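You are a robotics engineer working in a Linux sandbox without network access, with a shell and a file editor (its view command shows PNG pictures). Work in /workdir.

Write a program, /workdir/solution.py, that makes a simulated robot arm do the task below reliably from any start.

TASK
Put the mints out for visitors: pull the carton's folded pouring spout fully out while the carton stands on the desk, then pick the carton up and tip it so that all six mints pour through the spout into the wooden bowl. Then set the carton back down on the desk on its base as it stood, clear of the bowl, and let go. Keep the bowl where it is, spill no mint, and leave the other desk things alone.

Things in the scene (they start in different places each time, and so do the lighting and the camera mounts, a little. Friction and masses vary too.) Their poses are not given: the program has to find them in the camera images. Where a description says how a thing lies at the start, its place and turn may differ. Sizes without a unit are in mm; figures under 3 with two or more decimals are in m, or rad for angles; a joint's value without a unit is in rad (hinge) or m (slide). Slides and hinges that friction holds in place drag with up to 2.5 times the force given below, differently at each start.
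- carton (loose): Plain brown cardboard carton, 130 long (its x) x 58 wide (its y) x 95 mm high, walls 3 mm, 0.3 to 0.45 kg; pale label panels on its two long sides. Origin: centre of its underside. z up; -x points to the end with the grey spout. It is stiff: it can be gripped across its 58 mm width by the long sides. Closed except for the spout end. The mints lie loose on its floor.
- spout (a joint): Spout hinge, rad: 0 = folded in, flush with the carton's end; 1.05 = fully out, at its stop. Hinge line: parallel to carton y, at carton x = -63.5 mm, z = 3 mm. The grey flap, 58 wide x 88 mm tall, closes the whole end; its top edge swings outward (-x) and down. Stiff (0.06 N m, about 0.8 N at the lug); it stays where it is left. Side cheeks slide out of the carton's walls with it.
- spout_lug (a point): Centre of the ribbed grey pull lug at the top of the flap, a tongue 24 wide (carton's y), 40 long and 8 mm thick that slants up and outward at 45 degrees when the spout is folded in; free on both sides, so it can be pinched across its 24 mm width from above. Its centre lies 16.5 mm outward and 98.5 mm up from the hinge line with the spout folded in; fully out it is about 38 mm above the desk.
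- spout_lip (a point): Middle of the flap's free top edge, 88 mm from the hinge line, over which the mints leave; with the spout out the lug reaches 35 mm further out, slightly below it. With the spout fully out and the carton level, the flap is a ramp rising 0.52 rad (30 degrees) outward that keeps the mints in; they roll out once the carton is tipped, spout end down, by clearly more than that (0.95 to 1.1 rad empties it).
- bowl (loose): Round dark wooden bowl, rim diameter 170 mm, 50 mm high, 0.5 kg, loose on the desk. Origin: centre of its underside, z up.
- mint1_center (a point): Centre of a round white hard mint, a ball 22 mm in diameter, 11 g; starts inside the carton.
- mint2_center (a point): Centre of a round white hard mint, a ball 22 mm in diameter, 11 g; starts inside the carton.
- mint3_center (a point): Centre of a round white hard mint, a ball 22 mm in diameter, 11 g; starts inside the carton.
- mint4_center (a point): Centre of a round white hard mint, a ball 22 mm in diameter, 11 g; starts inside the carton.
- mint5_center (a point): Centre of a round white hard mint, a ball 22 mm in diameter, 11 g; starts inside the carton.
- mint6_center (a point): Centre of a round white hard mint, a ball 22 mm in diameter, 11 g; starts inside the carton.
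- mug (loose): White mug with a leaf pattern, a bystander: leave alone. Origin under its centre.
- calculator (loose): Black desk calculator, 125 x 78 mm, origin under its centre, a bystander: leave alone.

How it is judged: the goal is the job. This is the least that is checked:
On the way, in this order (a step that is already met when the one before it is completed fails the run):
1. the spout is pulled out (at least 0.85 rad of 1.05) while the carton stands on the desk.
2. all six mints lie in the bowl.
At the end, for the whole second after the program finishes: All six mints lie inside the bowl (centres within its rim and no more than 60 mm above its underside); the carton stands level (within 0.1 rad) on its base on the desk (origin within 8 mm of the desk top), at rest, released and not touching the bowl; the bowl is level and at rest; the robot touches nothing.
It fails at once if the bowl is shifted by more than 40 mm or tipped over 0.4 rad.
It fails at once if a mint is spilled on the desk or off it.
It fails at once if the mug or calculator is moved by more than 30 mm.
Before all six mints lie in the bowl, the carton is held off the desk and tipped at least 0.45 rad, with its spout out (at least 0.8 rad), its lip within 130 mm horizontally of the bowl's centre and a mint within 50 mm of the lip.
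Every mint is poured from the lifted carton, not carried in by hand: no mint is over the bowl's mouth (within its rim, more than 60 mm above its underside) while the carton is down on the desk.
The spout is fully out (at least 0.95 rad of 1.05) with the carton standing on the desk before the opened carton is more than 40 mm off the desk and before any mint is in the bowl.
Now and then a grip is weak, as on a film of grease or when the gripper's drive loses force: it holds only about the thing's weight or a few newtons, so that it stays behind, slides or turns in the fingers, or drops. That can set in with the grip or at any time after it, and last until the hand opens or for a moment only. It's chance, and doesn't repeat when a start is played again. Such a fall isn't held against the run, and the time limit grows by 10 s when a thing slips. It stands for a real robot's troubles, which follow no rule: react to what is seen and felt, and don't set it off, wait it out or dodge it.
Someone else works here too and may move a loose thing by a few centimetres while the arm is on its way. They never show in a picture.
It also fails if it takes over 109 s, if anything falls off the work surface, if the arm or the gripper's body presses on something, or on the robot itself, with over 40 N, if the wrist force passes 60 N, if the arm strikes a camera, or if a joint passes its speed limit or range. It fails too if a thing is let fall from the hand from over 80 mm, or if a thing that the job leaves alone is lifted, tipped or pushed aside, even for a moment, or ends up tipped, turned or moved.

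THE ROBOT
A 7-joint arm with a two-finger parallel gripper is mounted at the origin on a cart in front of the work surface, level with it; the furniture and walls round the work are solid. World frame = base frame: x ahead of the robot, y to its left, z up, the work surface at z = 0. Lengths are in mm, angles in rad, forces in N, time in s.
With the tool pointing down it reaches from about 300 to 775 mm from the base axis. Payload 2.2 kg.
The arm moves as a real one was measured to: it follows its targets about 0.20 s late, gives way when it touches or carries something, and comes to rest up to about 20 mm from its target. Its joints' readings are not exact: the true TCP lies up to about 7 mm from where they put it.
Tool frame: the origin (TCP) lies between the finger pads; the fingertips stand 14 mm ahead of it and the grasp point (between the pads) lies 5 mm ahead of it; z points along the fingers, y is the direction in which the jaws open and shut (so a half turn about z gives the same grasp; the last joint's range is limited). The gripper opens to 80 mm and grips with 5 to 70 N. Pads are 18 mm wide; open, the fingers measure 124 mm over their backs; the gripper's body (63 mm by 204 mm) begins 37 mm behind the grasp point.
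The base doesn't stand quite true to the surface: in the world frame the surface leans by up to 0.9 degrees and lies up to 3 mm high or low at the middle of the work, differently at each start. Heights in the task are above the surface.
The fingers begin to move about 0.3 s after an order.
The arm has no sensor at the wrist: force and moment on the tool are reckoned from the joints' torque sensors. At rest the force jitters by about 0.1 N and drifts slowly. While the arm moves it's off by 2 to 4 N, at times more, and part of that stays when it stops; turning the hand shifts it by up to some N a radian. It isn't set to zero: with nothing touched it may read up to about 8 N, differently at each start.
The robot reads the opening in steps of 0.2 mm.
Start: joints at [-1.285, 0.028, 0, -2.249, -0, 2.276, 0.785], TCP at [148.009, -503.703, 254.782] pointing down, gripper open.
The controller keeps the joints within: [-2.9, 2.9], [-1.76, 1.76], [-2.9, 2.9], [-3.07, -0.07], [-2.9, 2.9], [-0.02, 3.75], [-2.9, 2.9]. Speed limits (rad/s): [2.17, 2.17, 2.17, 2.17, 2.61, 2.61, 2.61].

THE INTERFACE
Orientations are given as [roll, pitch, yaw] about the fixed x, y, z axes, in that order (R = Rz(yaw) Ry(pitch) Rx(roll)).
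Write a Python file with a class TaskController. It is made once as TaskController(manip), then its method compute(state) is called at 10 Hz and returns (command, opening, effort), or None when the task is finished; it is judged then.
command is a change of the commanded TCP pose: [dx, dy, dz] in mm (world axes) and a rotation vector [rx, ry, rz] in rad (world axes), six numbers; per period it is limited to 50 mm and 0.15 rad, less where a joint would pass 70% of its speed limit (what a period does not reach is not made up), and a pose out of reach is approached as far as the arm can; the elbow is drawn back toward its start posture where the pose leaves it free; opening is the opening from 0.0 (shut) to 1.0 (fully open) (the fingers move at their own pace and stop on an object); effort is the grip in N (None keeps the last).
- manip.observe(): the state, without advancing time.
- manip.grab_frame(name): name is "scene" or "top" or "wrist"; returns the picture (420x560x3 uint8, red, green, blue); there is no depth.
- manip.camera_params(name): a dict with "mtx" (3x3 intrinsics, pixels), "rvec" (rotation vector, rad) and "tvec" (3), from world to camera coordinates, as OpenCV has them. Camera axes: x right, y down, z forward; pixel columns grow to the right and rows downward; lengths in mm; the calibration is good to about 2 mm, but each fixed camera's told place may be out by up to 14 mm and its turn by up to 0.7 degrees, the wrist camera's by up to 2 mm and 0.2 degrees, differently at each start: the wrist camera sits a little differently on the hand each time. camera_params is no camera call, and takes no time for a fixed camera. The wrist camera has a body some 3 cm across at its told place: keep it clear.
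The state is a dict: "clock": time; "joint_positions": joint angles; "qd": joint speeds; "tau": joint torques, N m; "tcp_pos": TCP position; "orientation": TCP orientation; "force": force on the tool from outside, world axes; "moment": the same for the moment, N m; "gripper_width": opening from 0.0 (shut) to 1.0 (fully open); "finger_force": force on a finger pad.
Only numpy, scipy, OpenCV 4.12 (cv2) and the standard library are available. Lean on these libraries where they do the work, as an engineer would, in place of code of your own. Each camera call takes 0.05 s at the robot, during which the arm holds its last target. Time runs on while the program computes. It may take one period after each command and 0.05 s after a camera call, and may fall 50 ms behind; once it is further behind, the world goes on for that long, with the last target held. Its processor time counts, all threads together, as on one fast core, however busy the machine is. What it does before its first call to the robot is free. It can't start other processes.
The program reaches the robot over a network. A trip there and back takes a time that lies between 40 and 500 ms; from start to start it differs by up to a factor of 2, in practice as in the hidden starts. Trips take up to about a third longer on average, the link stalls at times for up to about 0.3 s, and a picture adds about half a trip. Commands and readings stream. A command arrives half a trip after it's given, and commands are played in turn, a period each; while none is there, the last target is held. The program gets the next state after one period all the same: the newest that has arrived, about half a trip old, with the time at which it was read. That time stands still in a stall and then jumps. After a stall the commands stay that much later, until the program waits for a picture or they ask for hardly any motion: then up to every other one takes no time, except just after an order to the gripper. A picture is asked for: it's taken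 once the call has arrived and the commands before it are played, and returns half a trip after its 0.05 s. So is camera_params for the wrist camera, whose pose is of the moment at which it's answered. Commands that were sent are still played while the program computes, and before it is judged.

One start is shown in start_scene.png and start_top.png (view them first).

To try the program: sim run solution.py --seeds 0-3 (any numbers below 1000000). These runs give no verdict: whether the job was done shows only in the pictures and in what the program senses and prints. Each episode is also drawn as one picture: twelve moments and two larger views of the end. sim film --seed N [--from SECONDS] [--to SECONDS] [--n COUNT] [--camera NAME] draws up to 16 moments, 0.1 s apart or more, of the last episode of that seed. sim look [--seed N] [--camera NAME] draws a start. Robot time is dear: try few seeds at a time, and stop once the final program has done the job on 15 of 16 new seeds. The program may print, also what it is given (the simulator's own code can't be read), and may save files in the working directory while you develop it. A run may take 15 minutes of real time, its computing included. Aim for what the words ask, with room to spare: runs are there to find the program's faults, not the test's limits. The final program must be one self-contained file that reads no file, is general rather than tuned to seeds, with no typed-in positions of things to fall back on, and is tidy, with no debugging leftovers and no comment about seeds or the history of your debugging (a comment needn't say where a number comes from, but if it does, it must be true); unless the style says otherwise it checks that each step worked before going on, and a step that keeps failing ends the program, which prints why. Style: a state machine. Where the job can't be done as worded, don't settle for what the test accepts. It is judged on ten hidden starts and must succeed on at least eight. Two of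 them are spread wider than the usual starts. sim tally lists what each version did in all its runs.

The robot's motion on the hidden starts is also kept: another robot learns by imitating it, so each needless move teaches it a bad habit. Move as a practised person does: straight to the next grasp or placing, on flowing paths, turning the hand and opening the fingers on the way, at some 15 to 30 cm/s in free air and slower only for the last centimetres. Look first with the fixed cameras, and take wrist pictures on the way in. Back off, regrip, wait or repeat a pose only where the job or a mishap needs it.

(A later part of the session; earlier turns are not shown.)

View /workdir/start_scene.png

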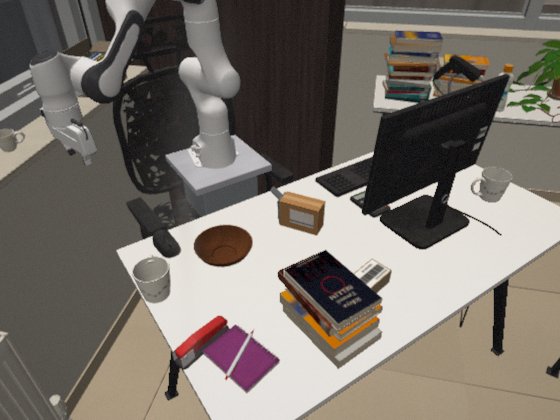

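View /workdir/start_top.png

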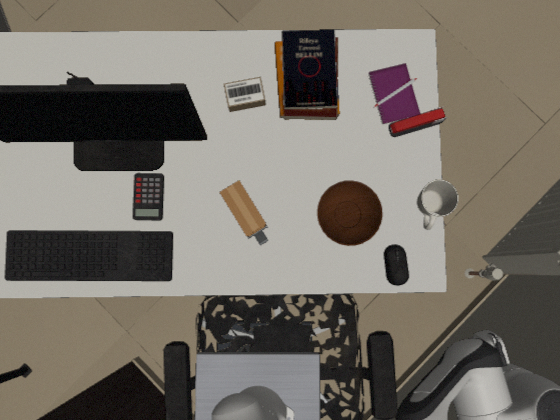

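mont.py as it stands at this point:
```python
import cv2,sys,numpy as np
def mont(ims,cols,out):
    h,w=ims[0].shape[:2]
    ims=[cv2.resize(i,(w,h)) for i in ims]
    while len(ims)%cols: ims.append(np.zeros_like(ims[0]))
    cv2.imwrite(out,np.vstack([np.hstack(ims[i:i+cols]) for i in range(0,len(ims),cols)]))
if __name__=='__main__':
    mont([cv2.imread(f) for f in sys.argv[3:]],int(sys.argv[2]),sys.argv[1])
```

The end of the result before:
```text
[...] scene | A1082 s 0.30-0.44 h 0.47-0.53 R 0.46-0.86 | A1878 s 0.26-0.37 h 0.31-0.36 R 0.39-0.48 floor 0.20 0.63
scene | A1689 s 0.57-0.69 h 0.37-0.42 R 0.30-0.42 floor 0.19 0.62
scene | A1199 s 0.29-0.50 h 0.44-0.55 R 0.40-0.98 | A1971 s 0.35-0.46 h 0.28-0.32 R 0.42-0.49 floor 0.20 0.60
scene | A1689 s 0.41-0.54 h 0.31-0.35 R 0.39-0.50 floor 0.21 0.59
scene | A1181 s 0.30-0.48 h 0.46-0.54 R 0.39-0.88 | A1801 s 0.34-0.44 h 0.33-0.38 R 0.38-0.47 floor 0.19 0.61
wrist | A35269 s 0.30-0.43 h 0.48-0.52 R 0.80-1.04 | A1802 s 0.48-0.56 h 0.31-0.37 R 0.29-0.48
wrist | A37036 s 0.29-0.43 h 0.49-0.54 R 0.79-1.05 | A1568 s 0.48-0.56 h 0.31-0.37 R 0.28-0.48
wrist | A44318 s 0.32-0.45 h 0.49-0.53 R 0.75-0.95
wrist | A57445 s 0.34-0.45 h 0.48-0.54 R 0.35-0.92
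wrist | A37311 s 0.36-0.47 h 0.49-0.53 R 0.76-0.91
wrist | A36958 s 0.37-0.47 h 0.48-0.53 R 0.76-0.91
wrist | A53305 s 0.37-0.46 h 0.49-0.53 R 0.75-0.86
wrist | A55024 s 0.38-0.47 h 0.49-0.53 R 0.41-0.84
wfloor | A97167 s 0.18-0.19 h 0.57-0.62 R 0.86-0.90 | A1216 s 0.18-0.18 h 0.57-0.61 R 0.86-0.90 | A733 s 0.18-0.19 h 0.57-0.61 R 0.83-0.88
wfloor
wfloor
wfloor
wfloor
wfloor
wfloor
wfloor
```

```bash
cd /workdir; cat > solution.py <<'E'
"""Pull out a carton's spout, pour its mints into a bowl and put the carton back.

A pose is [x, y, z, roll, pitch, yaw] in mm and rad. The hand's pose is the TCP's
turned half round its x axis, so that z runs up the hand and a hand that points
straight down has no roll or pitch, like the standing carton. Negative pitch
tips the spout end down.
"""
import itertools

import cv2
import numpy as np
from scipy import ndimage, optimize
from scipy.spatial.transform import Rotation

PERIOD = 0.1
MAX_FAILURES = 3

# The carton, its spout and the bowl.
CARTON_SIZE = np.array([130.0, 58.0, 95.0])
HINGE = (-63.5, 0.0, 3.0)
FLAP_LENGTH = 88.0
LUG_POSE = np.array([-16.5, 0.0, 98.5, 0.0, -np.pi / 4, 0.0])  # on the flap, z along the lug
LUG_SIZE = np.array([8.0, 24.0, 40.0])
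SPOUT_STOP = 1.05
SPOUT_OUT = 0.99  # least measured angle that passes for fully out
BOWL_RADIUS, BOWL_HEIGHT = 85.0, 50.0
MINT_COUNT, MINT_RADIUS = 6, 11.0

# The robot. Links are modified Denavit-Hartenberg rows: a, d, alpha.
LINKS = [(0, 333, 0), (0, 0, -np.pi / 2), (0, 316, np.pi / 2), (82.5, 0, np.pi / 2),
         (-82.5, 384, -np.pi / 2), (0, 0, np.pi / 2), (88, 0, np.pi / 2)]
HAND_ON_LAST_LINK = np.array([0.0, 0.0, 210.4, np.pi, 0.0, -np.pi / 4])
JOINT_LOW = np.array([-2.7, -1.6, -2.7, -2.85, -2.7, 0.5, -2.7])  # ranges that plans keep to
JOINT_HIGH = np.array([2.7, 1.6, 2.7, -0.8, 2.7, 3.5, 2.7])
JAW_TRAVEL = 80.0
GRASP_AHEAD = 5.0
BODY_BEHIND, BODY_HALF_DEPTH = 32.0, 31.5
ARM_LAG = 0.24
PINCH_FORCE, CARRY_FORCE = 12.0, 60.0

# Spheres (x, y, z, radius) that stand for the hand and the carton in clearance checks.
HAND_SPHERES = np.array([[0, -72, 65, 35], [0, 0, 65, 35], [0, 72, 65, 35], [66, 15, 77, 20],
                         [0, 0, 130, 48], [0, 0, 190, 48], [0, 0, 250, 48]], float)
CARTON_SPHERES = np.array([[40, 0, 28, 33], [40, 0, 68, 33], [-35, 0, 28, 33],
                           [-35, 0, 68, 33], [-110, 0, 45, 33], [-160, 0, 38, 18]], float)
WRIST_RADIUS = 70.0

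# Paces (mm/s, rad/s).
TRAVEL, CARRY, NEAR, FINE = (270, 1.0), (190, 0.85), (150, 0.7), (55, 0.5)
PULLING, TIPPING = (65, 0.5), (100, 0.3)


# ---------------------------------------------------------------- geometry

def pose(x=0.0, y=0.0, z=0.0, roll=0.0, pitch=0.0, yaw=0.0):
    return np.array([x, y, z, roll, pitch, yaw], float)


def rotation(p):
    return Rotation.from_euler("xyz", p[..., 3:])


def matrix(p):
    m = np.zeros(p.shape[:-1] + (4, 4))
    m[..., :3, :3], m[..., :3, 3], m[..., 3, 3] = rotation(p).as_matrix(), p[..., :3], 1
    return m


def place(frame, points):
    return rotation(frame).apply(points) + frame[..., :3]


def compose(frame, local):
    angles = (rotation(frame) * rotation(local)).as_euler("xyz")
    return np.concatenate([place(frame, local[..., :3]), angles], -1)


def inverse(p):
    back = rotation(p).inv()
    return np.r_[-back.apply(p[:3]), back.as_euler("xyz")]


def corners(size):
    return np.array(list(itertools.product((-0.5, 0.5), repeat=3))) * size


def ring(radius, z):
    a = np.linspace(0, 2 * np.pi, 40, endpoint=False)
    return np.c_[radius * np.cos(a), radius * np.sin(a), np.full_like(a, z)]


def flap_pose(carton, angle):
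    return compose(carton, pose(*HINGE, pitch=-angle))


CARTON_SHAPE = corners(CARTON_SIZE) + [0, 0, CARTON_SIZE[2] / 2]
BOWL_SHAPE = ring(BOWL_RADIUS, BOWL_HEIGHT - 1)
LIP = place(flap_pose(pose(), SPOUT_STOP), [0, 0, FLAP_LENGTH])


# ---------------------------------------------------------------- vision

class Camera:
    """A pinhole camera; `frame` takes camera coordinates to world coordinates."""

    def __init__(self, intrinsics, frame):
        self.intrinsics, self.frame = intrinsics, frame

    @classmethod
    def from_params(cls, params):
        extrinsics = np.eye(4)
        extrinsics[:3, :3] = cv2.Rodrigues(np.array(params["rvec"], float))[0]
        extrinsics[:3, 3] = np.ravel(params["tvec"])
        return cls(np.array(params["mtx"], float), np.linalg.inv(extrinsics))

    def shift(self, offset):
        self.frame[:3, 3] += offset

    def project(self, points):
        p = (points - self.frame[:3, 3]) @ (self.frame[:3, :3] @ self.intrinsics.T)
        return p[..., :2] / np.maximum(p[..., 2:], 1.0)

    def onto_plane(self, pixels, z):
        to_ray = self.frame[:3, :3] @ np.linalg.inv(self.intrinsics)
        rays = np.c_[pixels, np.ones(len(pixels))] @ to_ray.T
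        return self.frame[:3, 3] + rays * (z - self.frame[2, 3]) / rays[:, 2:]


def sample(image, pixels, order=1):
    return ndimage.map_coordinates(image, [pixels[..., 1], pixels[..., 0]], order=order)


def despeckle(mask):
    return cv2.medianBlur(mask.astype(np.uint8), 3)


def blobs(mask, least_area=40):
    found = cv2.findContours(mask, cv2.RETR_EXTERNAL, cv2.CHAIN_APPROX_NONE)[0]
    return [c[:, 0] for c in found if cv2.contourArea(c) >= least_area]


def hull(pixels):
    return pixels[cv2.convexHull(pixels.astype(np.float32), returnPoints=False).ravel()]


def hull_mask(pixels, like):
    return cv2.fillConvexPoly(np.zeros_like(like), hull(pixels).round().astype(np.int32), 1)


def outside_hull(vertices, pixels):
    """Signed distance of pixels from the convex hull of the vertices."""
    polygon = hull(vertices)
    sides = np.roll(polygon, -1, 0) - polygon
    normals = sides[:, ::-1] * [1, -1] / np.linalg.norm(sides, axis=1, keepdims=True)
    return (pixels @ normals.T - (polygon * normals).sum(1)).max(1)


class View:
    """A picture, with its colours taken relative to the white of the desk."""

    def __init__(self, image, camera):
        self.camera = camera
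        smooth = cv2.GaussianBlur(image.astype(np.float32), (0, 0), 0.9)
        few = smooth[::6, ::6].reshape(-1, 3)
        tint = np.ptp(few, axis=1) / (few.max(1) + 1)
        greys = few[tint <= max(0.22, tint.min())]
        light = greys.sum(1)
        white = np.median(greys[light >= 0.85 * np.percentile(light, 90)], 0) + 1
        red, green, blue = cv2.split(smooth / white)
        self.brightness = (red + green + blue) / 3
        self.warmth = red - blue
        self.saturation = self.warmth / (red + 1e-3)
        hue = (green - blue) / np.maximum(self.warmth, 1e-3) - 0.2 * self.saturation
        warm = self.warmth > 0.06
        self.cardboard = despeckle(warm & (self.saturation > 0.22) & (hue > 0.345))
        self.wood = despeckle(warm & (self.saturation > 0.14) & (hue > 0.08) & (hue <= 0.345))
        self.bare = despeckle((self.brightness > 0.86) & (np.abs(self.saturation) < 0.1))

    def outline(self, mask, points, reach):
        """Sub-pixel edge points of the blobs in the mask within `reach` mm of a shape."""
        expected = self.camera.project(points)
        distance = np.linalg.norm(points.mean(0) - self.camera.frame[:3, 3])
        gate = reach * self.camera.intrinsics[0, 0] / distance
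        near = [b for b in blobs(mask) if outside_hull(expected, b.mean(0)[None])[0] < gate / 2]
        edge = np.vstack(near + [np.empty((0, 2))])
        in_picture = ((edge > 3) & (edge < np.array(mask.shape[::-1]) - 4)).all(1)
        edge = edge[in_picture & (outside_hull(expected, edge) < gate)]
        edge = edge[::1 + len(edge) // 250]
        slopes = [cv2.Sobel(self.warmth, -1, 1, 0), cv2.Sobel(self.warmth, -1, 0, 1)]
        normals = np.stack([sample(s, edge) for s in slopes], 1)
        normals /= np.linalg.norm(normals, axis=1, keepdims=True) + 1e-9
        across = edge + np.linspace(-2.5, 2.5, 11)[:, None, None] * normals
        weights = sample(cv2.magnitude(*slopes), across)[..., None] ** 4 + 1e-12
        return (across * weights).sum(0) / weights.sum(0)


def fit_shape(shape, guess, spread, sightings, reach=70.0):
    """Fit a convex shape to its outlines in (view, mask) pairs.

    `spread` is how far each part of the pose is expected to lie from the guess.
    Returns the pose and the share of the outline that it explains.
    """
    edges = [(view.camera, view.outline(mask, place(guess, shape), reach))
             for view, mask in sightings]
    if sum(len(edge) for _, edge in edges) < 40:
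        return guess, 0.0

    def misses(step):
        points = place(guess + step * spread, shape)
        return np.concatenate([outside_hull(camera.project(points), edge)
                               for camera, edge in edges])

    def residuals(step, scale):
        miss = misses(step)
        return np.r_[miss / np.hypot(1, miss / scale), step]

    step = np.zeros(6)
    for scale in (max(6.0, 2 * np.abs(misses(step)).mean()), 3.0, 1.0):
        step = optimize.least_squares(residuals, step, args=(scale,), ftol=1e-3, max_nfev=15).x
    return guess + step * spread, np.mean(np.abs(misses(step)) < 1.5)


STANDING = np.array([40, 40, 6, 0.008, 0.008, 0.3])
SLIDING = np.array([40, 40, 0, 0, 0, 0.3])
LEANING = np.array([40, 40, 30, 0.1, 0.3, 0.3])


def fit_carton(view, guess, spread):
    return fit_shape(CARTON_SHAPE, guess, spread, [(view, view.cardboard)])


def fit_bowl(view, guess):
    return fit_shape(BOWL_SHAPE, guess, pose(40, 40), [(view, view.wood)])


def find_by_size(view, mask, z, size):
    """Pose on the desk of the blob whose footprint at height z best matches `size`."""
    best, least = None, 0.6
    for blob in blobs(mask, 300):
        points = view.camera.onto_plane(blob, z)[:, :2].astype(np.float32)
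        centre, sides, degrees = cv2.minAreaRect(points)
        mismatch = np.abs(np.log(np.sort(sides)[::-1] / size)).sum()
        around = blob.mean(0) + 1.3 * (blob - blob.mean(0))
        if mismatch < least and sample(view.bare, around, 0).mean() > 0.5:
            yaw = np.radians(degrees + 90 * (sides[0] < sides[1]))
            best, least = pose(*centre, yaw=yaw), mismatch
    return best


def find_carton(top):
    """The standing carton in the top view; the spout end is the one with the dark lug."""
    guess = find_by_size(top, top.cardboard, CARTON_SIZE[2], CARTON_SIZE[:2] + [3, 6])
    if guess is None:
        return None
    carton = fit_carton(top, guess, SLIDING)[0]

    def lug_contrast(candidate):
        lug = compose(flap_pose(candidate, 0.0), LUG_POSE)
        spots = place(lug, [[0, 0, 5], [0, -24, 12], [0, 24, 12]])
        on_lug, *beside = sample(top.brightness, top.camera.project(spots))
        return max(beside) - on_lug

    return max((compose(carton, pose(yaw=turn)) for turn in (0, np.pi)), key=lug_contrast)


def find_bowl(top):
    guess = find_by_size(top, top.wood, BOWL_HEIGHT, 2 * BOWL_RADIUS)
    return None if guess is None else fit_bowl(top, pose(*guess[:2]))[0]


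def measure_spout(view, carton):
    """The spout's angle at which the lug's tip and both its sides lie on edges."""
    angles = np.arange(-0.04, SPOUT_STOP + 0.12, 0.005)
    lugs = compose(compose(carton, np.array([pose(*HINGE, pitch=-a) for a in angles])), LUG_POSE)
    frames = matrix(lugs)
    half = LUG_SIZE / 2
    eye = rotation(lugs).inv().apply(view.camera.frame[:3, 3] - lugs[:, :3])
    # Seen from beyond its tip, the lug's outline ends at the lower of its two tip edges.
    face = np.where(eye[:, 2] > half[2], -half[0], half[0])
    run = np.linspace(-1, 1, 7)

    def shade(x, y, z):
        local = np.stack(np.broadcast_arrays(np.reshape(x, (-1, 1)), y, z, 1.0), -1)
        points = (local @ frames.transpose(0, 2, 1))[..., :3]
        return np.log(sample(view.brightness, view.camera.project(points)) + 0.1)

    def contrast(inner, outer):
        return np.sqrt(np.abs(inner - outer)).mean(1)

    score = contrast(shade(face, 8 * run, half[2] - 1), shade(face, 8 * run, half[2] + 1))
    along = half[2] - 8 + 6 * run
    for side in (-1, 1):
        score *= contrast(shade(half[0], side * (half[1] - 2.5), along),
                          shade(half[0], side * (half[1] + 2.5), along))
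    return angles[score.argmax()]


class Clutter:
    """Distance to the other desk things: the space that neither fixed camera sees through."""

    LOW, HIGH, CELL = np.array([300.0, -560.0, 6.0]), np.array([960.0, 440.0, 520.0]), 12.0

    def __init__(self, views, ignored):
        self.origin = self.LOW.copy()
        axes = [np.arange(low, high, self.CELL) for low, high in zip(self.LOW, self.HIGH)]
        cells = np.stack(np.meshgrid(*axes, indexing="ij"), -1)
        filled = np.ones(cells.shape[:3], bool)
        for view in views:
            pixels = view.camera.project(cells[filled])
            filled[filled] = sample(self.silhouettes(view, ignored), pixels, 0) > 0
        self.field = self.CELL * (ndimage.distance_transform_edt(~filled) - 0.5)

    @staticmethod
    def silhouettes(view, ignored):
        """Whatever hides the desk, and the dark monitor where it rises past the desk's edge."""
        kernel = np.ones((5, 5), np.uint8)
        bare = cv2.morphologyEx(view.bare, cv2.MORPH_OPEN, kernel)
        desk = cv2.erode(hull_mask(max(blobs(bare), key=cv2.contourArea), bare), kernel)
        things = desk & (1 - view.bare)
        dark = cv2.morphologyEx(despeckle(view.brightness < 0.33), cv2.MORPH_OPEN, kernel)
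        labels = cv2.connectedComponents(dark)[1]
        things[labels == 1 + np.bincount(labels[desk > 0], minlength=2)[1:].argmax()] = 1
        for points in ignored:
            things[cv2.dilate(hull_mask(view.camera.project(points), bare), kernel) > 0] = 0
        return cv2.morphologyEx(things, cv2.MORPH_OPEN, kernel)

    def shift(self, offset):
        self.origin += offset

    def distance(self, points):
        cells = np.moveaxis((points - self.origin) / self.CELL, -1, 0)
        return ndimage.map_coordinates(self.field, cells, order=1, cval=1000.0)


# ---------------------------------------------------------------- planning

def link_frames(joints):
    """Frames of the seven links and the hand, for a batch of joint vectors."""
    frames = [np.eye(4)]
    for (a, d, alpha), angle in zip(LINKS, joints.T):
        c, s = np.cos(alpha), np.sin(alpha)
        link = np.array([[1, 0, 0, a], [0, c, -s, -s * d], [0, s, c, c * d], [0, 0, 0, 1]])
        turn = np.tile(np.eye(4), (len(joints), 1, 1))
        turn[:, 0, 0] = turn[:, 1, 1] = np.cos(angle)
        turn[:, 1, 0], turn[:, 0, 1] = np.sin(angle), -np.sin(angle)
        frames.append(frames[-1] @ link @ turn)
    return np.stack(frames[1:] + [frames[-1] @ matrix(HAND_ON_LAST_LINK)], 1)


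def solve_joints(joints, goals):
    """Damped least-squares inverse kinematics from nearby joint vectors."""
    for _ in range(2):
        frames = link_frames(joints)
        hand, axes, origins = frames[:, 7], frames[:, :7, :3, 2], frames[:, :7, :3, 3]
        columns = np.concatenate([np.cross(axes, hand[:, None, :3, 3] - origins) / 1000, axes], 2)
        turn = Rotation.from_matrix(goals[:, :3, :3] @ hand[:, :3, :3].transpose(0, 2, 1))
        error = np.c_[(goals - hand)[:, :3, 3] / 1000, turn.as_rotvec()]
        normal = columns.transpose(0, 2, 1) @ columns + 1e-4 * np.eye(6)
        joints = joints + (columns @ np.linalg.solve(normal, error[..., None]))[..., 0]
    return joints, frames[:, 4, :3, 3]


def between(routes, count=3):
    """Poses along each leg of a batch of routes, as (step, route, 4, 4) matrices."""
    legs = [np.linspace(routes[:, i], routes[:, i + 1], count + 1)[1:]
            for i in range(routes.shape[1] - 1)]
    return np.array([matrix(step) for step in np.concatenate(legs)])


def crowding(clutter, frames, spheres, margin):
    """Cost, per route, of bringing the spheres within `margin` of the clutter."""
    centres = spheres[:, :3] @ frames[..., :3, :3].swapaxes(-1, -2) + frames[..., None, :3, 3]
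    gaps = (clutter.distance(centres) - spheres[:, 3]).min(-1)
    return ((np.maximum(margin - gaps, 0) / 15) ** 3).sum(0)


def route_costs(routes, joints, clutter, margin=35.0):
    """Rate routes of the hand by joint travel, joint range and clearance."""
    frames = between(np.array(routes))
    costs = crowding(clutter, frames, HAND_SPHERES, margin)
    joints = np.tile(joints, (len(routes), 1))
    for goals in frames:
        reached, wrist = solve_joints(joints, goals)
        costs += np.linalg.norm(reached - joints, axis=1)
        costs += 20 * np.abs(reached - reached.clip(JOINT_LOW, JOINT_HIGH)).sum(1)
        costs += (np.maximum(margin + WRIST_RADIUS - clutter.distance(wrist), 0) / 15) ** 3
        joints = reached
    return costs


def plan_viewpoint(carton, route, joints, clutter):
    """A hand pose over the spout end, to follow `route`, that shows the lid and the lug."""
    options = [compose(carton, pose(x, 0, 185, pitch=pitch))
               for x, pitch in ((-55, 0.15), (-80, 0.05), (-105, -0.05), (-130, -0.15))]
    costs = route_costs([route + [o] for o in options], joints, clutter, margin=50.0)
    return options[np.argmin(costs + np.arange(len(options)))]


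def pull_route(carton, start, held_point, first_pitch, last_pitch):
    """Hand poses that swing a point of the flap about the hinge, from `start` to the stop.

    The hand turns with the flap at first; after that the lug pivots in the light pinch.
    """
    route = []
    for angle in np.linspace(start, SPOUT_STOP + 0.04, 7):
        point = place(flap_pose(carton, angle), held_point)
        pitch = max(last_pitch, first_pitch - 0.8 * (angle - start))
        route.append(compose(pose(*point, 0, pitch, carton[5]), pose(z=GRASP_AHEAD)))
    return route


def plan_pull(carton, start, hand, joints, clutter):
    """The best pull route for a pinch on the outer half of the lug."""
    held_point = place(LUG_POSE, [0, 0, 6])
    pitches = [(first, min(first, last)) for first in (0.3, 0.1, -0.1, -0.25)
               for last in (-0.25, -0.05, 0.15)]
    routes = [pull_route(carton, start, held_point, *p) for p in pitches]
    pivoting = np.array([SPOUT_STOP - start - (r[0][4] - r[-1][4]) for r in routes])
    costs = route_costs([[hand] + r[::3] for r in routes], joints, clutter)
    return routes[np.argmin(costs + 4 * pivoting)]


def pour_route(bowl, yaw):
    """Carton poses with the lip just short of the bowl's centre: ready, flap level, emptied."""
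    lip = place(pose(*bowl[:3], yaw=yaw), [18, 0, BOWL_HEIGHT])
    lips = np.array([pose(*lip + [0, 0, height], 0, -tip, yaw)
                     for height, tip in ((56, 0.2), (28, 0.5), (28, 1.1))])
    return compose(lips, pose(*-LIP))


def lifted(carton):
    return pose(*carton[:2], carton[2] + BOWL_HEIGHT + 30, yaw=carton[5])


def grip_options():
    """Hand poses on the carton, each as deep as the gripper's body allows, and their costs."""
    grips, costs = [], []
    for x, pitch in ((-5, 0.42), (-5, 0.28), (-5, 0.1), (-25, 0.28), (-25, 0.0), (-40, -0.1),
                     (-45, -0.3)):
        body = BODY_BEHIND * np.cos(pitch) - BODY_HALF_DEPTH * abs(np.sin(pitch))
        grips.append(pose(x, 0, CARTON_SIZE[2] + 6 - body, pitch=pitch))
        costs.append(abs(x) / 20 + 3 * abs(pitch))
    return grips, costs


def plan_pour(carton, bowl, grips, grip_costs, hand, joints, clutter):
    """The grip and the carton's yaw over the bowl that make the easiest clear pour."""
    yaws = np.linspace(-2.2, 2.2, 23)
    paths = np.array([np.vstack([carton, lifted(carton), pour_route(bowl, y)]) for y in yaws])
    routes = np.concatenate([compose(paths.reshape(-1, 6), g).reshape(paths.shape) for g in grips])
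    costs = route_costs(np.insert(routes, 0, hand, 1), joints, clutter).reshape(len(grips), -1)
    costs += crowding(clutter, between(paths), CARTON_SPHERES, 35.0) + np.c_[grip_costs]
    grip, yaw = np.unravel_index(costs.argmin(), costs.shape)
    return grips[grip], yaws[yaw]


def timed(start, legs):
    """A pose for each period along (goal, pace) legs, with corners and ends rounded."""
    points = np.array([start] + [goal for goal, _ in legs])
    lengths = np.linalg.norm(np.diff(points, axis=0).reshape(-1, 2, 3), axis=2)
    times = np.r_[0, np.cumsum((lengths / [pace for _, pace in legs]).max(1) + 1e-6)]
    ticks = np.arange(-2 * PERIOD, times[-1] + 4 * PERIOD, PERIOD)
    path = np.stack([np.interp(ticks, times, column) for column in points.T], 1)
    window = np.hanning(9)[1:-1]
    return ndimage.convolve1d(path, window / window.sum(), axis=0, mode="nearest")


# ---------------------------------------------------------------- the arm

class Arm:
    """Streams poses to the arm and trims away its sag and friction.

    The moving methods are generators of controller commands.
    """

    TRIM_GAIN = 1.0
    TRIM_LIMIT = np.array([25, 25, 25, 0.08, 0.08, 0.08])
    MM_PER_UNIT = np.array([1, 1, 1, 150, 150, 150])

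    def __init__(self, state, trip):
        self.sense(state)
        self.delay = trip + ARM_LAG
        self.target, self.sent, self.trim = self.hand, self.hand, np.zeros(6)
        self.stamps, self.targets = [self.clock], [self.target]
        self.trimmed_at = self.clock
        self.opening, self.effort = JAW_TRAVEL, PINCH_FORCE

    def sense(self, state):
        upward = Rotation.from_euler("xyz", state["orientation"]) * Rotation.from_euler("x", np.pi)
        self.hand = np.r_[state["tcp_pos"], upward.as_euler("xyz")]
        self.clock = state["clock"]
        self.joints = np.array(state["joint_positions"])
        self.force = np.array(state["force"])
        self.width = state["gripper_width"] * JAW_TRAVEL
        self.squeeze = state["finger_force"]

    def update_trim(self):
        """Integrate the miss from the target that the arm should have reached by now."""
        if self.clock == self.trimmed_at:
            return
        self.trimmed_at = self.clock
        times = self.clock - self.delay + np.linspace(-0.15, 0.1, 11)
        due = np.stack([np.interp(times, self.stamps[-20:], column)
                        for column in np.transpose(self.targets[-20:])], 1)
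        misses = due - self.hand
        miss = misses[np.linalg.norm(misses * self.MM_PER_UNIT, axis=1).argmin()]
        speed = np.linalg.norm((due[-1] - due[0]) * self.MM_PER_UNIT) / np.ptp(times)
        self.trim += self.TRIM_GAIN * PERIOD * miss.clip(-self.TRIM_LIMIT / 2, self.TRIM_LIMIT / 2) / (1 + (speed / 120) ** 2)
        self.trim = self.trim.clip(-self.TRIM_LIMIT, self.TRIM_LIMIT)

    def command(self, target, trimming=True):
        if trimming:
            self.update_trim()
        self.target = target
        self.stamps.append(max(self.clock, self.stamps[-1] + 0.95 * PERIOD))
        self.targets.append(target)
        last, self.sent = self.sent, target + self.trim
        turn = (rotation(self.sent) * rotation(last).inv()).as_rotvec()
        return np.r_[self.sent[:3] - last[:3], turn], self.opening / JAW_TRAVEL, self.effort

    def move(self, legs, within=None, stop=lambda: False):
        """Follow the legs and, if asked, settle `within` mm. False if `stop` cut it short."""
        for target in timed(self.target, legs):
            if stop():
                return False
            yield self.command(target)
        for _ in range(15 if within else 0):
            if stop():
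                return False
            if np.linalg.norm((self.hand - self.target)[:3]) < within:
                break
            yield self.command(self.target)
        return True

    def hold(self, seconds, until=lambda: False):
        """Keep still for up to `seconds`. Returns whether `until` came true."""
        for _ in range(round(seconds / PERIOD)):
            if until():
                return True
            yield self.command(self.target, trimming=False)
        return until()

    def jaws(self, opening, effort=None):
        self.opening, self.effort = opening, effort or self.effort
        yield self.command(self.target, trimming=False)

    def bump_test(self, newtons):
        """A test for the force on the hand having changed by `newtons` from now."""
        before = self.force
        return lambda: np.linalg.norm(self.force - before) > newtons


# ---------------------------------------------------------------- the task

class GiveUp(Exception):
    """The job cannot be finished; the message says why."""


class TaskController:
    """A state machine. Each state is a generator of commands that returns the next state.

    survey > inspect > pinch > pull > inspect > grasp > carry > pour > set_down > verify

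    A carton that shifts in the fingers is set down and taken again; one that drops
    is looked for in `recover`. Both lead back to `inspect`, which decides what is left.
    """

    def __init__(self, manip):
        self.manip = manip
        self.cameras = {name: Camera.from_params(manip.camera_params(name))
                        for name in ("top", "scene")}
        self.arm = self.wrist = self.clutter = None
        self.carton = self.bowl = self.home = None
        self.scene_carton = None  # as the scene camera first saw it, until the cameras are aligned
        self.spout = 0.0
        self.way_out = []  # legs that take the hand clear before it travels
        self.last_pitch = self.grip = self.grip_picture = self.pour_yaw = None
        self.poured = False
        self.failures = {}
        self.commands = self.run()

    def compute(self, state):
        if self.arm:
            self.arm.sense(state)
        return next(self.commands, None)

    def run(self):
        try:
            self.survey()
            state = self.inspect
            while state:
                state = yield from state()
        except GiveUp as reason:
            print(f"Stopped: {reason}.")

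    # -- helpers

    def failed(self, what):
        self.failures[what] = self.failures.get(what, 0) + 1
        if self.failures[what] >= MAX_FAILURES:
            raise GiveUp(f"{what}, {MAX_FAILURES} times")
        print(f"{self.arm.clock:.1f} s: {what}.")

    def look(self, name):
        image = self.manip.grab_frame(name)
        self.arm.sense(self.manip.observe())
        if name == "wrist":
            return View(image, Camera(self.wrist.intrinsics,
                                      matrix(self.arm.hand) @ self.wrist.frame))
        return View(image, self.cameras[name])

    def align_cameras(self, scene, carton):
        """Shift all that the fixed cameras tell, so that it agrees with the wrist camera."""
        seen, quality = fit_carton(scene, pose(*carton[:2], yaw=carton[5]), SLIDING)
        moved = seen - self.scene_carton if quality > 0.4 else pose()
        offset = (carton - self.carton - moved)[:3]
        for thing in (*self.cameras.values(), self.clutter):
            thing.shift(offset)
        self.bowl[:3] += offset
        self.scene_carton = None

    def track_bowl(self, scene):
        """Follow the bowl if it has been moved. Returns whether it has."""
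        bowl, quality = fit_bowl(scene, self.bowl)
        moved = quality > 0.45 and np.linalg.norm(bowl - self.bowl) > 12
        if moved:
            self.bowl = bowl
        return moved

    def held_carton(self):
        return compose(self.arm.hand, inverse(self.grip))

    def dropped(self):
        return self.arm.width < CARTON_SIZE[1] - 8

    def slipped(self):
        """Whether the carton has shifted in the wrist camera's picture since it was gripped."""
        return np.mean(self.look("wrist").cardboard != self.grip_picture) > 0.04

    def measure_grip(self, scene):
        carton, quality = fit_carton(scene, self.held_carton(), pose(15, 15, 15, 0, 0.4, 0))
        if quality > 0.4:
            self.grip = compose(inverse(carton), self.arm.hand) * [1, 0, 1, 0, 1, 0]

    def carry_along(self, legs, within=None, stop=lambda: False):
        """Move through poses of the held carton."""
        legs = [(compose(carton, self.grip), pace) for carton, pace in legs]
        return (yield from self.arm.move(legs, within, lambda: self.dropped() or stop()))

    def stands_clear(self):
        """Whether the carton stands level, with room for its spout beside the bowl."""
        axis = place(self.carton, np.linspace([LIP[0], 0, 0], [40, 0, 0], 10))
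        gap = np.linalg.norm(axis[:, :2] - self.bowl[:2], axis=1).min() - BOWL_RADIUS
        return np.abs(self.carton[3:5]).max() < 0.07 and gap > CARTON_SIZE[1] / 2

    def let_go(self, opening, rise):
        yield from self.arm.jaws(opening)
        if not (yield from self.arm.hold(2.0, lambda: self.arm.width > opening - 14)):
            raise GiveUp("the fingers do not open")
        self.way_out = [(self.arm.target + pose(z=rise), NEAR)]

    # -- states

    def survey(self):
        """Find the carton, the bowl and the clutter with the fixed cameras."""
        asked = self.manip.observe()["clock"]
        self.wrist = Camera.from_params(self.manip.camera_params("wrist"))
        state = self.manip.observe()
        self.arm = Arm(state, trip=min(state["clock"] - asked, 0.5))
        self.wrist.frame = matrix(inverse(self.arm.hand)) @ self.wrist.frame
        top, scene = self.look("top"), self.look("scene")
        self.carton, self.bowl = find_carton(top), find_bowl(top)
        if self.carton is None or self.bowl is None:
            raise GiveUp("the carton or the bowl is not to be seen")
        scene.camera.shift((self.bowl - fit_bowl(scene, self.bowl)[0])[:3])
        self.scene_carton = fit_carton(scene, self.carton, SLIDING)[0]
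        lug = place(compose(flap_pose(self.carton, 0.1), LUG_POSE), corners(LUG_SIZE + 10))
        self.clutter = Clutter([top, scene], [place(self.carton, CARTON_SHAPE), lug,
                                              place(self.bowl, BOWL_SHAPE)])

    def inspect(self):
        """Measure the carton and its spout from above, and decide what is left to do."""
        arm = self.arm
        route = [arm.target] + [goal for goal, _ in self.way_out]
        viewpoint = plan_viewpoint(self.carton, route, arm.joints, self.clutter)
        yield from arm.move(self.way_out + [(viewpoint, TRAVEL)])
        self.way_out = []
        if self.scene_carton is None:
            scene = None
            yield from arm.hold(0.3)
        else:
            scene = self.look("scene")
        wrist = self.look("wrist")
        carton, quality = fit_carton(wrist, self.carton * [1, 1, 1, 0, 0, 1], STANDING)
        if quality < 0.75:
            carton, quality = fit_carton(wrist, carton, LEANING)
        if quality < 0.6:
            self.failed("the carton is not where it was seen")
            return self.recover
        if scene:
            self.align_cameras(scene, carton)
        self.carton, self.spout = carton, measure_spout(wrist, carton)
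        if self.grip is None or self.stands_clear():
            self.home = carton
            if self.poured:
                return self.verify
            if self.spout < SPOUT_OUT:
                if self.last_pitch is not None:
                    self.failed("the spout is not fully out")
                return self.pinch
        return self.grasp

    def pinch(self):
        """Take the lug between the fingertips."""
        arm = self.arm
        route = plan_pull(self.carton, self.spout, arm.target, arm.joints, self.clutter)
        arm.opening = LUG_SIZE[1] + 26
        above = route[0] + pose(z=max(25, CARTON_SIZE[2] + 25 - route[0][2]))
        legs = [(above, NEAR), (route[0] + pose(z=20), NEAR), (route[0], FINE)]
        if (yield from arm.move(legs, within=3.0, stop=arm.bump_test(12))):
            yield from arm.jaws(0.0, PINCH_FORCE)
            carton, quality = fit_carton(self.look("wrist"), self.carton, STANDING / 3)
            if quality > 0.6:
                self.carton = carton
            yield from arm.hold(1.5, lambda: arm.squeeze > PINCH_FORCE / 2)
            if abs(arm.width - LUG_SIZE[1]) < 4:
                self.last_pitch = route[-1][4]
                return self.pull
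        yield from self.let_go(LUG_SIZE[1] + 40, 40)
        self.failed("the fingers missed the lug")
        return self.inspect

    def pull(self):
        """Swing the spout out to its stop and let go of it."""
        arm = self.arm
        pinched = place(arm.hand, [0, 0, -GRASP_AHEAD])
        held_point = place(inverse(flap_pose(self.carton, self.spout)), pinched) * [1, 0, 1]
        route = pull_route(self.carton, self.spout, held_point, arm.target[4], self.last_pitch)
        bumped = arm.bump_test(20)
        yield from arm.move([(goal, PULLING) for goal in route[1:]], within=3.0,
                            stop=lambda: bumped() or arm.width < LUG_SIZE[1] - 8)
        yield from self.let_go(LUG_SIZE[1] + 22, max(30, CARTON_SIZE[2] + 10 - arm.target[2]))
        return self.inspect

    def grasp(self):
        """Grip the carton across its width, in a way that suits the pour."""
        arm = self.arm
        arm.opening = JAW_TRAVEL
        grip, self.pour_yaw = plan_pour(self.carton, self.bowl, *grip_options(),
                                        arm.target, arm.joints, self.clutter)
        goal = compose(self.carton, grip)
        legs = [(goal + pose(z=45), NEAR), (goal + pose(z=20), NEAR), (goal, FINE)]
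        if (yield from arm.move(legs, within=3.5, stop=arm.bump_test(12))):
            yield from arm.jaws(0.0, CARRY_FORCE)
            yield from arm.hold(1.5, lambda: arm.squeeze > CARRY_FORCE / 2)
            if abs(arm.width - CARTON_SIZE[1]) < 4:
                self.grip_picture = self.look("wrist").cardboard
                self.grip = compose(inverse(self.carton), arm.hand) * [1, 0, 1, 0, 1, 0]
                if self.poured or self.spout < SPOUT_OUT:
                    self.way_out = [(lifted(self.carton), NEAR)]
                    return self.set_down
                return self.carry
        yield from self.let_go(JAW_TRAVEL, 50)
        self.failed("the fingers missed the carton")
        return self.inspect

    def carry(self):
        """Bring the lip over the bowl, then check the grip and the bowl's place."""
        ready = pour_route(self.bowl, self.pour_yaw)[0]
        if not (yield from self.carry_along([(lifted(self.carton), NEAR), (ready, CARRY)])):
            return self.recover
        scene = self.look("scene")
        if self.slipped():
            self.failed("the carton slipped in the fingers")
            self.measure_grip(scene)
            return self.set_down
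        if self.track_bowl(scene):
            yield from self.carry_along([(pour_route(self.bowl, self.pour_yaw)[0], NEAR)])
        return self.pour

    def pour(self):
        """Tip the carton about its lip until it is empty."""
        ready, level, emptied = pour_route(self.bowl, self.pour_yaw)
        if not (yield from self.carry_along([(level, TIPPING), (emptied, TIPPING)])):
            return self.recover
        scene = self.look("scene")
        if self.slipped():
            self.failed("the carton slipped in the fingers")
            self.measure_grip(scene)
            self.way_out = [(ready, CARRY)]
        else:
            self.poured = True
            self.way_out = [(level + pose(z=10), CARRY), (ready, CARRY)]
        return self.set_down

    def set_down(self):
        """Stand the carton where it stood and let go."""
        arm = self.arm
        legs = [(lifted(self.home), CARRY), (self.home + pose(z=22), NEAR),
                (self.home - pose(z=3), FINE)]
        before = arm.force[2]
        yield from self.carry_along(self.way_out + legs, within=4.5,
                                    stop=lambda: arm.force[2] - before > 15)
        if self.dropped():
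            return self.recover
        self.carton = self.home
        yield from self.let_go(JAW_TRAVEL, 50)
        return self.inspect

    def recover(self):
        """Find a carton that has dropped or is not where it was expected."""
        arm = self.arm
        if self.grip is not None and arm.opening == 0:
            self.failed("the carton dropped")
            held = self.held_carton()
            self.carton = pose(*held[:2], self.home[2], yaw=held[5])
            yield from self.let_go(JAW_TRAVEL, 20)
        self.carton, quality = fit_carton(self.look("scene"), self.carton, SLIDING)
        return self.inspect

    def verify(self):
        """Count the mints in the bowl."""
        yield from self.arm.hold(PERIOD)
        self.look("top")
        self.look("scene")
        print("Done.")
        return None
E
cat > t1.py <<'E'
import pickle,glob,time
from solution import *
from mont import mont
np.set_printoptions(precision=3,suppress=True,linewidth=200)
ims=[]
for f in sorted(glob.glob('d/p_*')):
    d=pickle.load(open(f,'rb')); t=time.process_time()
    top,sc=[View(d[c][0],Camera.from_params(d[c][1])) for c in ('top','scene')]
    c,b=find_carton(top),find_bowl(top); bs,q=fit_bowl(sc,b); sc.camera.shift((b-bs)[:3]); cs,q2=fit_carton(sc,c,SLIDING)
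    t1=time.process_time()
    lug = place(compose(flap_pose(c, 0.1), LUG_POSE), corners(LUG_SIZE + 10))
    ig=[place(c,CARTON_SHAPE),lug,place(b,BOWL_SHAPE)]
    cl=Clutter([top,sc],ig)
    print(c[[0,1,5]],b[:2],(bs-b)[:2],'%.2f'%q,(cs-c)[[0,1,5]],'%.2f'%q2,'%.2f %.2f'%(t1-t,time.process_time()-t1))
    im=d['scene'][0][...,::-1].copy(); im[...,2]|=cl.silhouettes(sc,ig)*128; ims.append(im)
    h=((cl.field<0)*np.arange(1,cl.field.shape[2]+1)).max(2)[::-1,::-1]
    ims.append(cv2.resize(cv2.applyColorMap((h*5.8).astype('u1'),cv2.COLORMAP_JET),(560,420),interpolation=0))
mont(ims,4,'m.png')
a=Arm(d['st'],.3); print(link_frames(a.joints[None])[0,7]-matrix(a.hand))
for f in sorted(glob.glob('d/q_*')):
    fr=pickle.load(open(f,'rb'))[1]
    c=find_carton(View(fr[0][1],Camera.from_params(fr[0][2]))); print(c)
    for x in fr:
        if x[0]=='wrist':
            t=time.process_time();v=View(x[1],Camera.from_params(x[2])); p,q=fit_carton(v,c,STANDING); print(p,'%.2f %.3f %.2f'%(q,measure_spout(v,p),time.process_time()-t))
E
python3 t1.py
```

View /workdir/m.png

```text
[ 514.146 -174.986    0.172] [638.21   66.302] [ 23.15 -23.68] 0.96 [-1.715  1.213 -0.058] 0.99 0.11 0.21
[ 537.961 -176.188    0.199] [619.873  63.193] [-16.829   6.577] 1.00 [ 1.704 -0.895 -0.065] 0.94 0.23 0.20
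[ 520.315 -183.749    0.254] [501.362  25.242] [16.175 -1.874] 0.95 [-6.676  5.709 -0.079] 0.86 0.23 0.18
[597.479  12.162  -0.504] [ 544.555 -257.122] [-27.349  11.817] 0.74 [-8.592 12.753 -0.003] 0.78 0.25 0.21
[ 636.539 -272.895   -0.112] [580.381 -10.208] [-3.965 -7.218] 1.00 [-3.302  3.534  0.086] 0.97 0.22 0.18
[579.06   66.188  -0.143] [ 542.879 -261.118] [-11.384  -6.3  ] 1.00 [-3.048  8.659 -0.007] 0.96 0.22 0.17
[ 633.21  -202.766    0.464] [646.786  -0.041] [-12.899  17.145] 0.79 [ 2.479 -3.176 -0.018] 0.93 0.24 0.17
[549.544 110.446   0.181] [ 584.556 -138.213] [0.067 4.806] 1.00 [-11.151  -1.543  -0.135] 0.96 0.24 0.18
[[ 0.    -0.     0.    -0.011]
 [ 0.     0.     0.     0.036]
 [-0.     0.     0.    -4.8  ]
 [ 0.     0.     0.     0.   ]]
[ 520.315 -183.749    0.       0.       0.       0.254]
[ 529.048 -174.724   -4.001   -0.006   -0.012    0.296] 1.00 0.100 0.03
[ 522.976 -178.256   -2.842   -0.007   -0.012    0.274] 1.00 0.100 0.03
[ 523.268 -176.529   -1.947   -0.011   -0.013    0.274] 1.00 0.100 0.03
[ 522.923 -179.548   -1.905   -0.012   -0.019    0.272] 1.00 -0.035 0.03
[ 537.961 -176.188    0.       0.       0.       0.199]
[ 532.677 -182.557   -3.821   -0.004   -0.005    0.241] 1.00 0.050 0.03
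[ 525.576 -186.17    -2.382   -0.005   -0.002    0.219] 1.00 0.050 0.03
[ 525.564 -184.126   -1.052   -0.007   -0.008    0.221] 1.00 0.045 0.03
[ 524.781 -187.356   -1.286   -0.01    -0.012    0.218] 1.00 0.805 0.03
```

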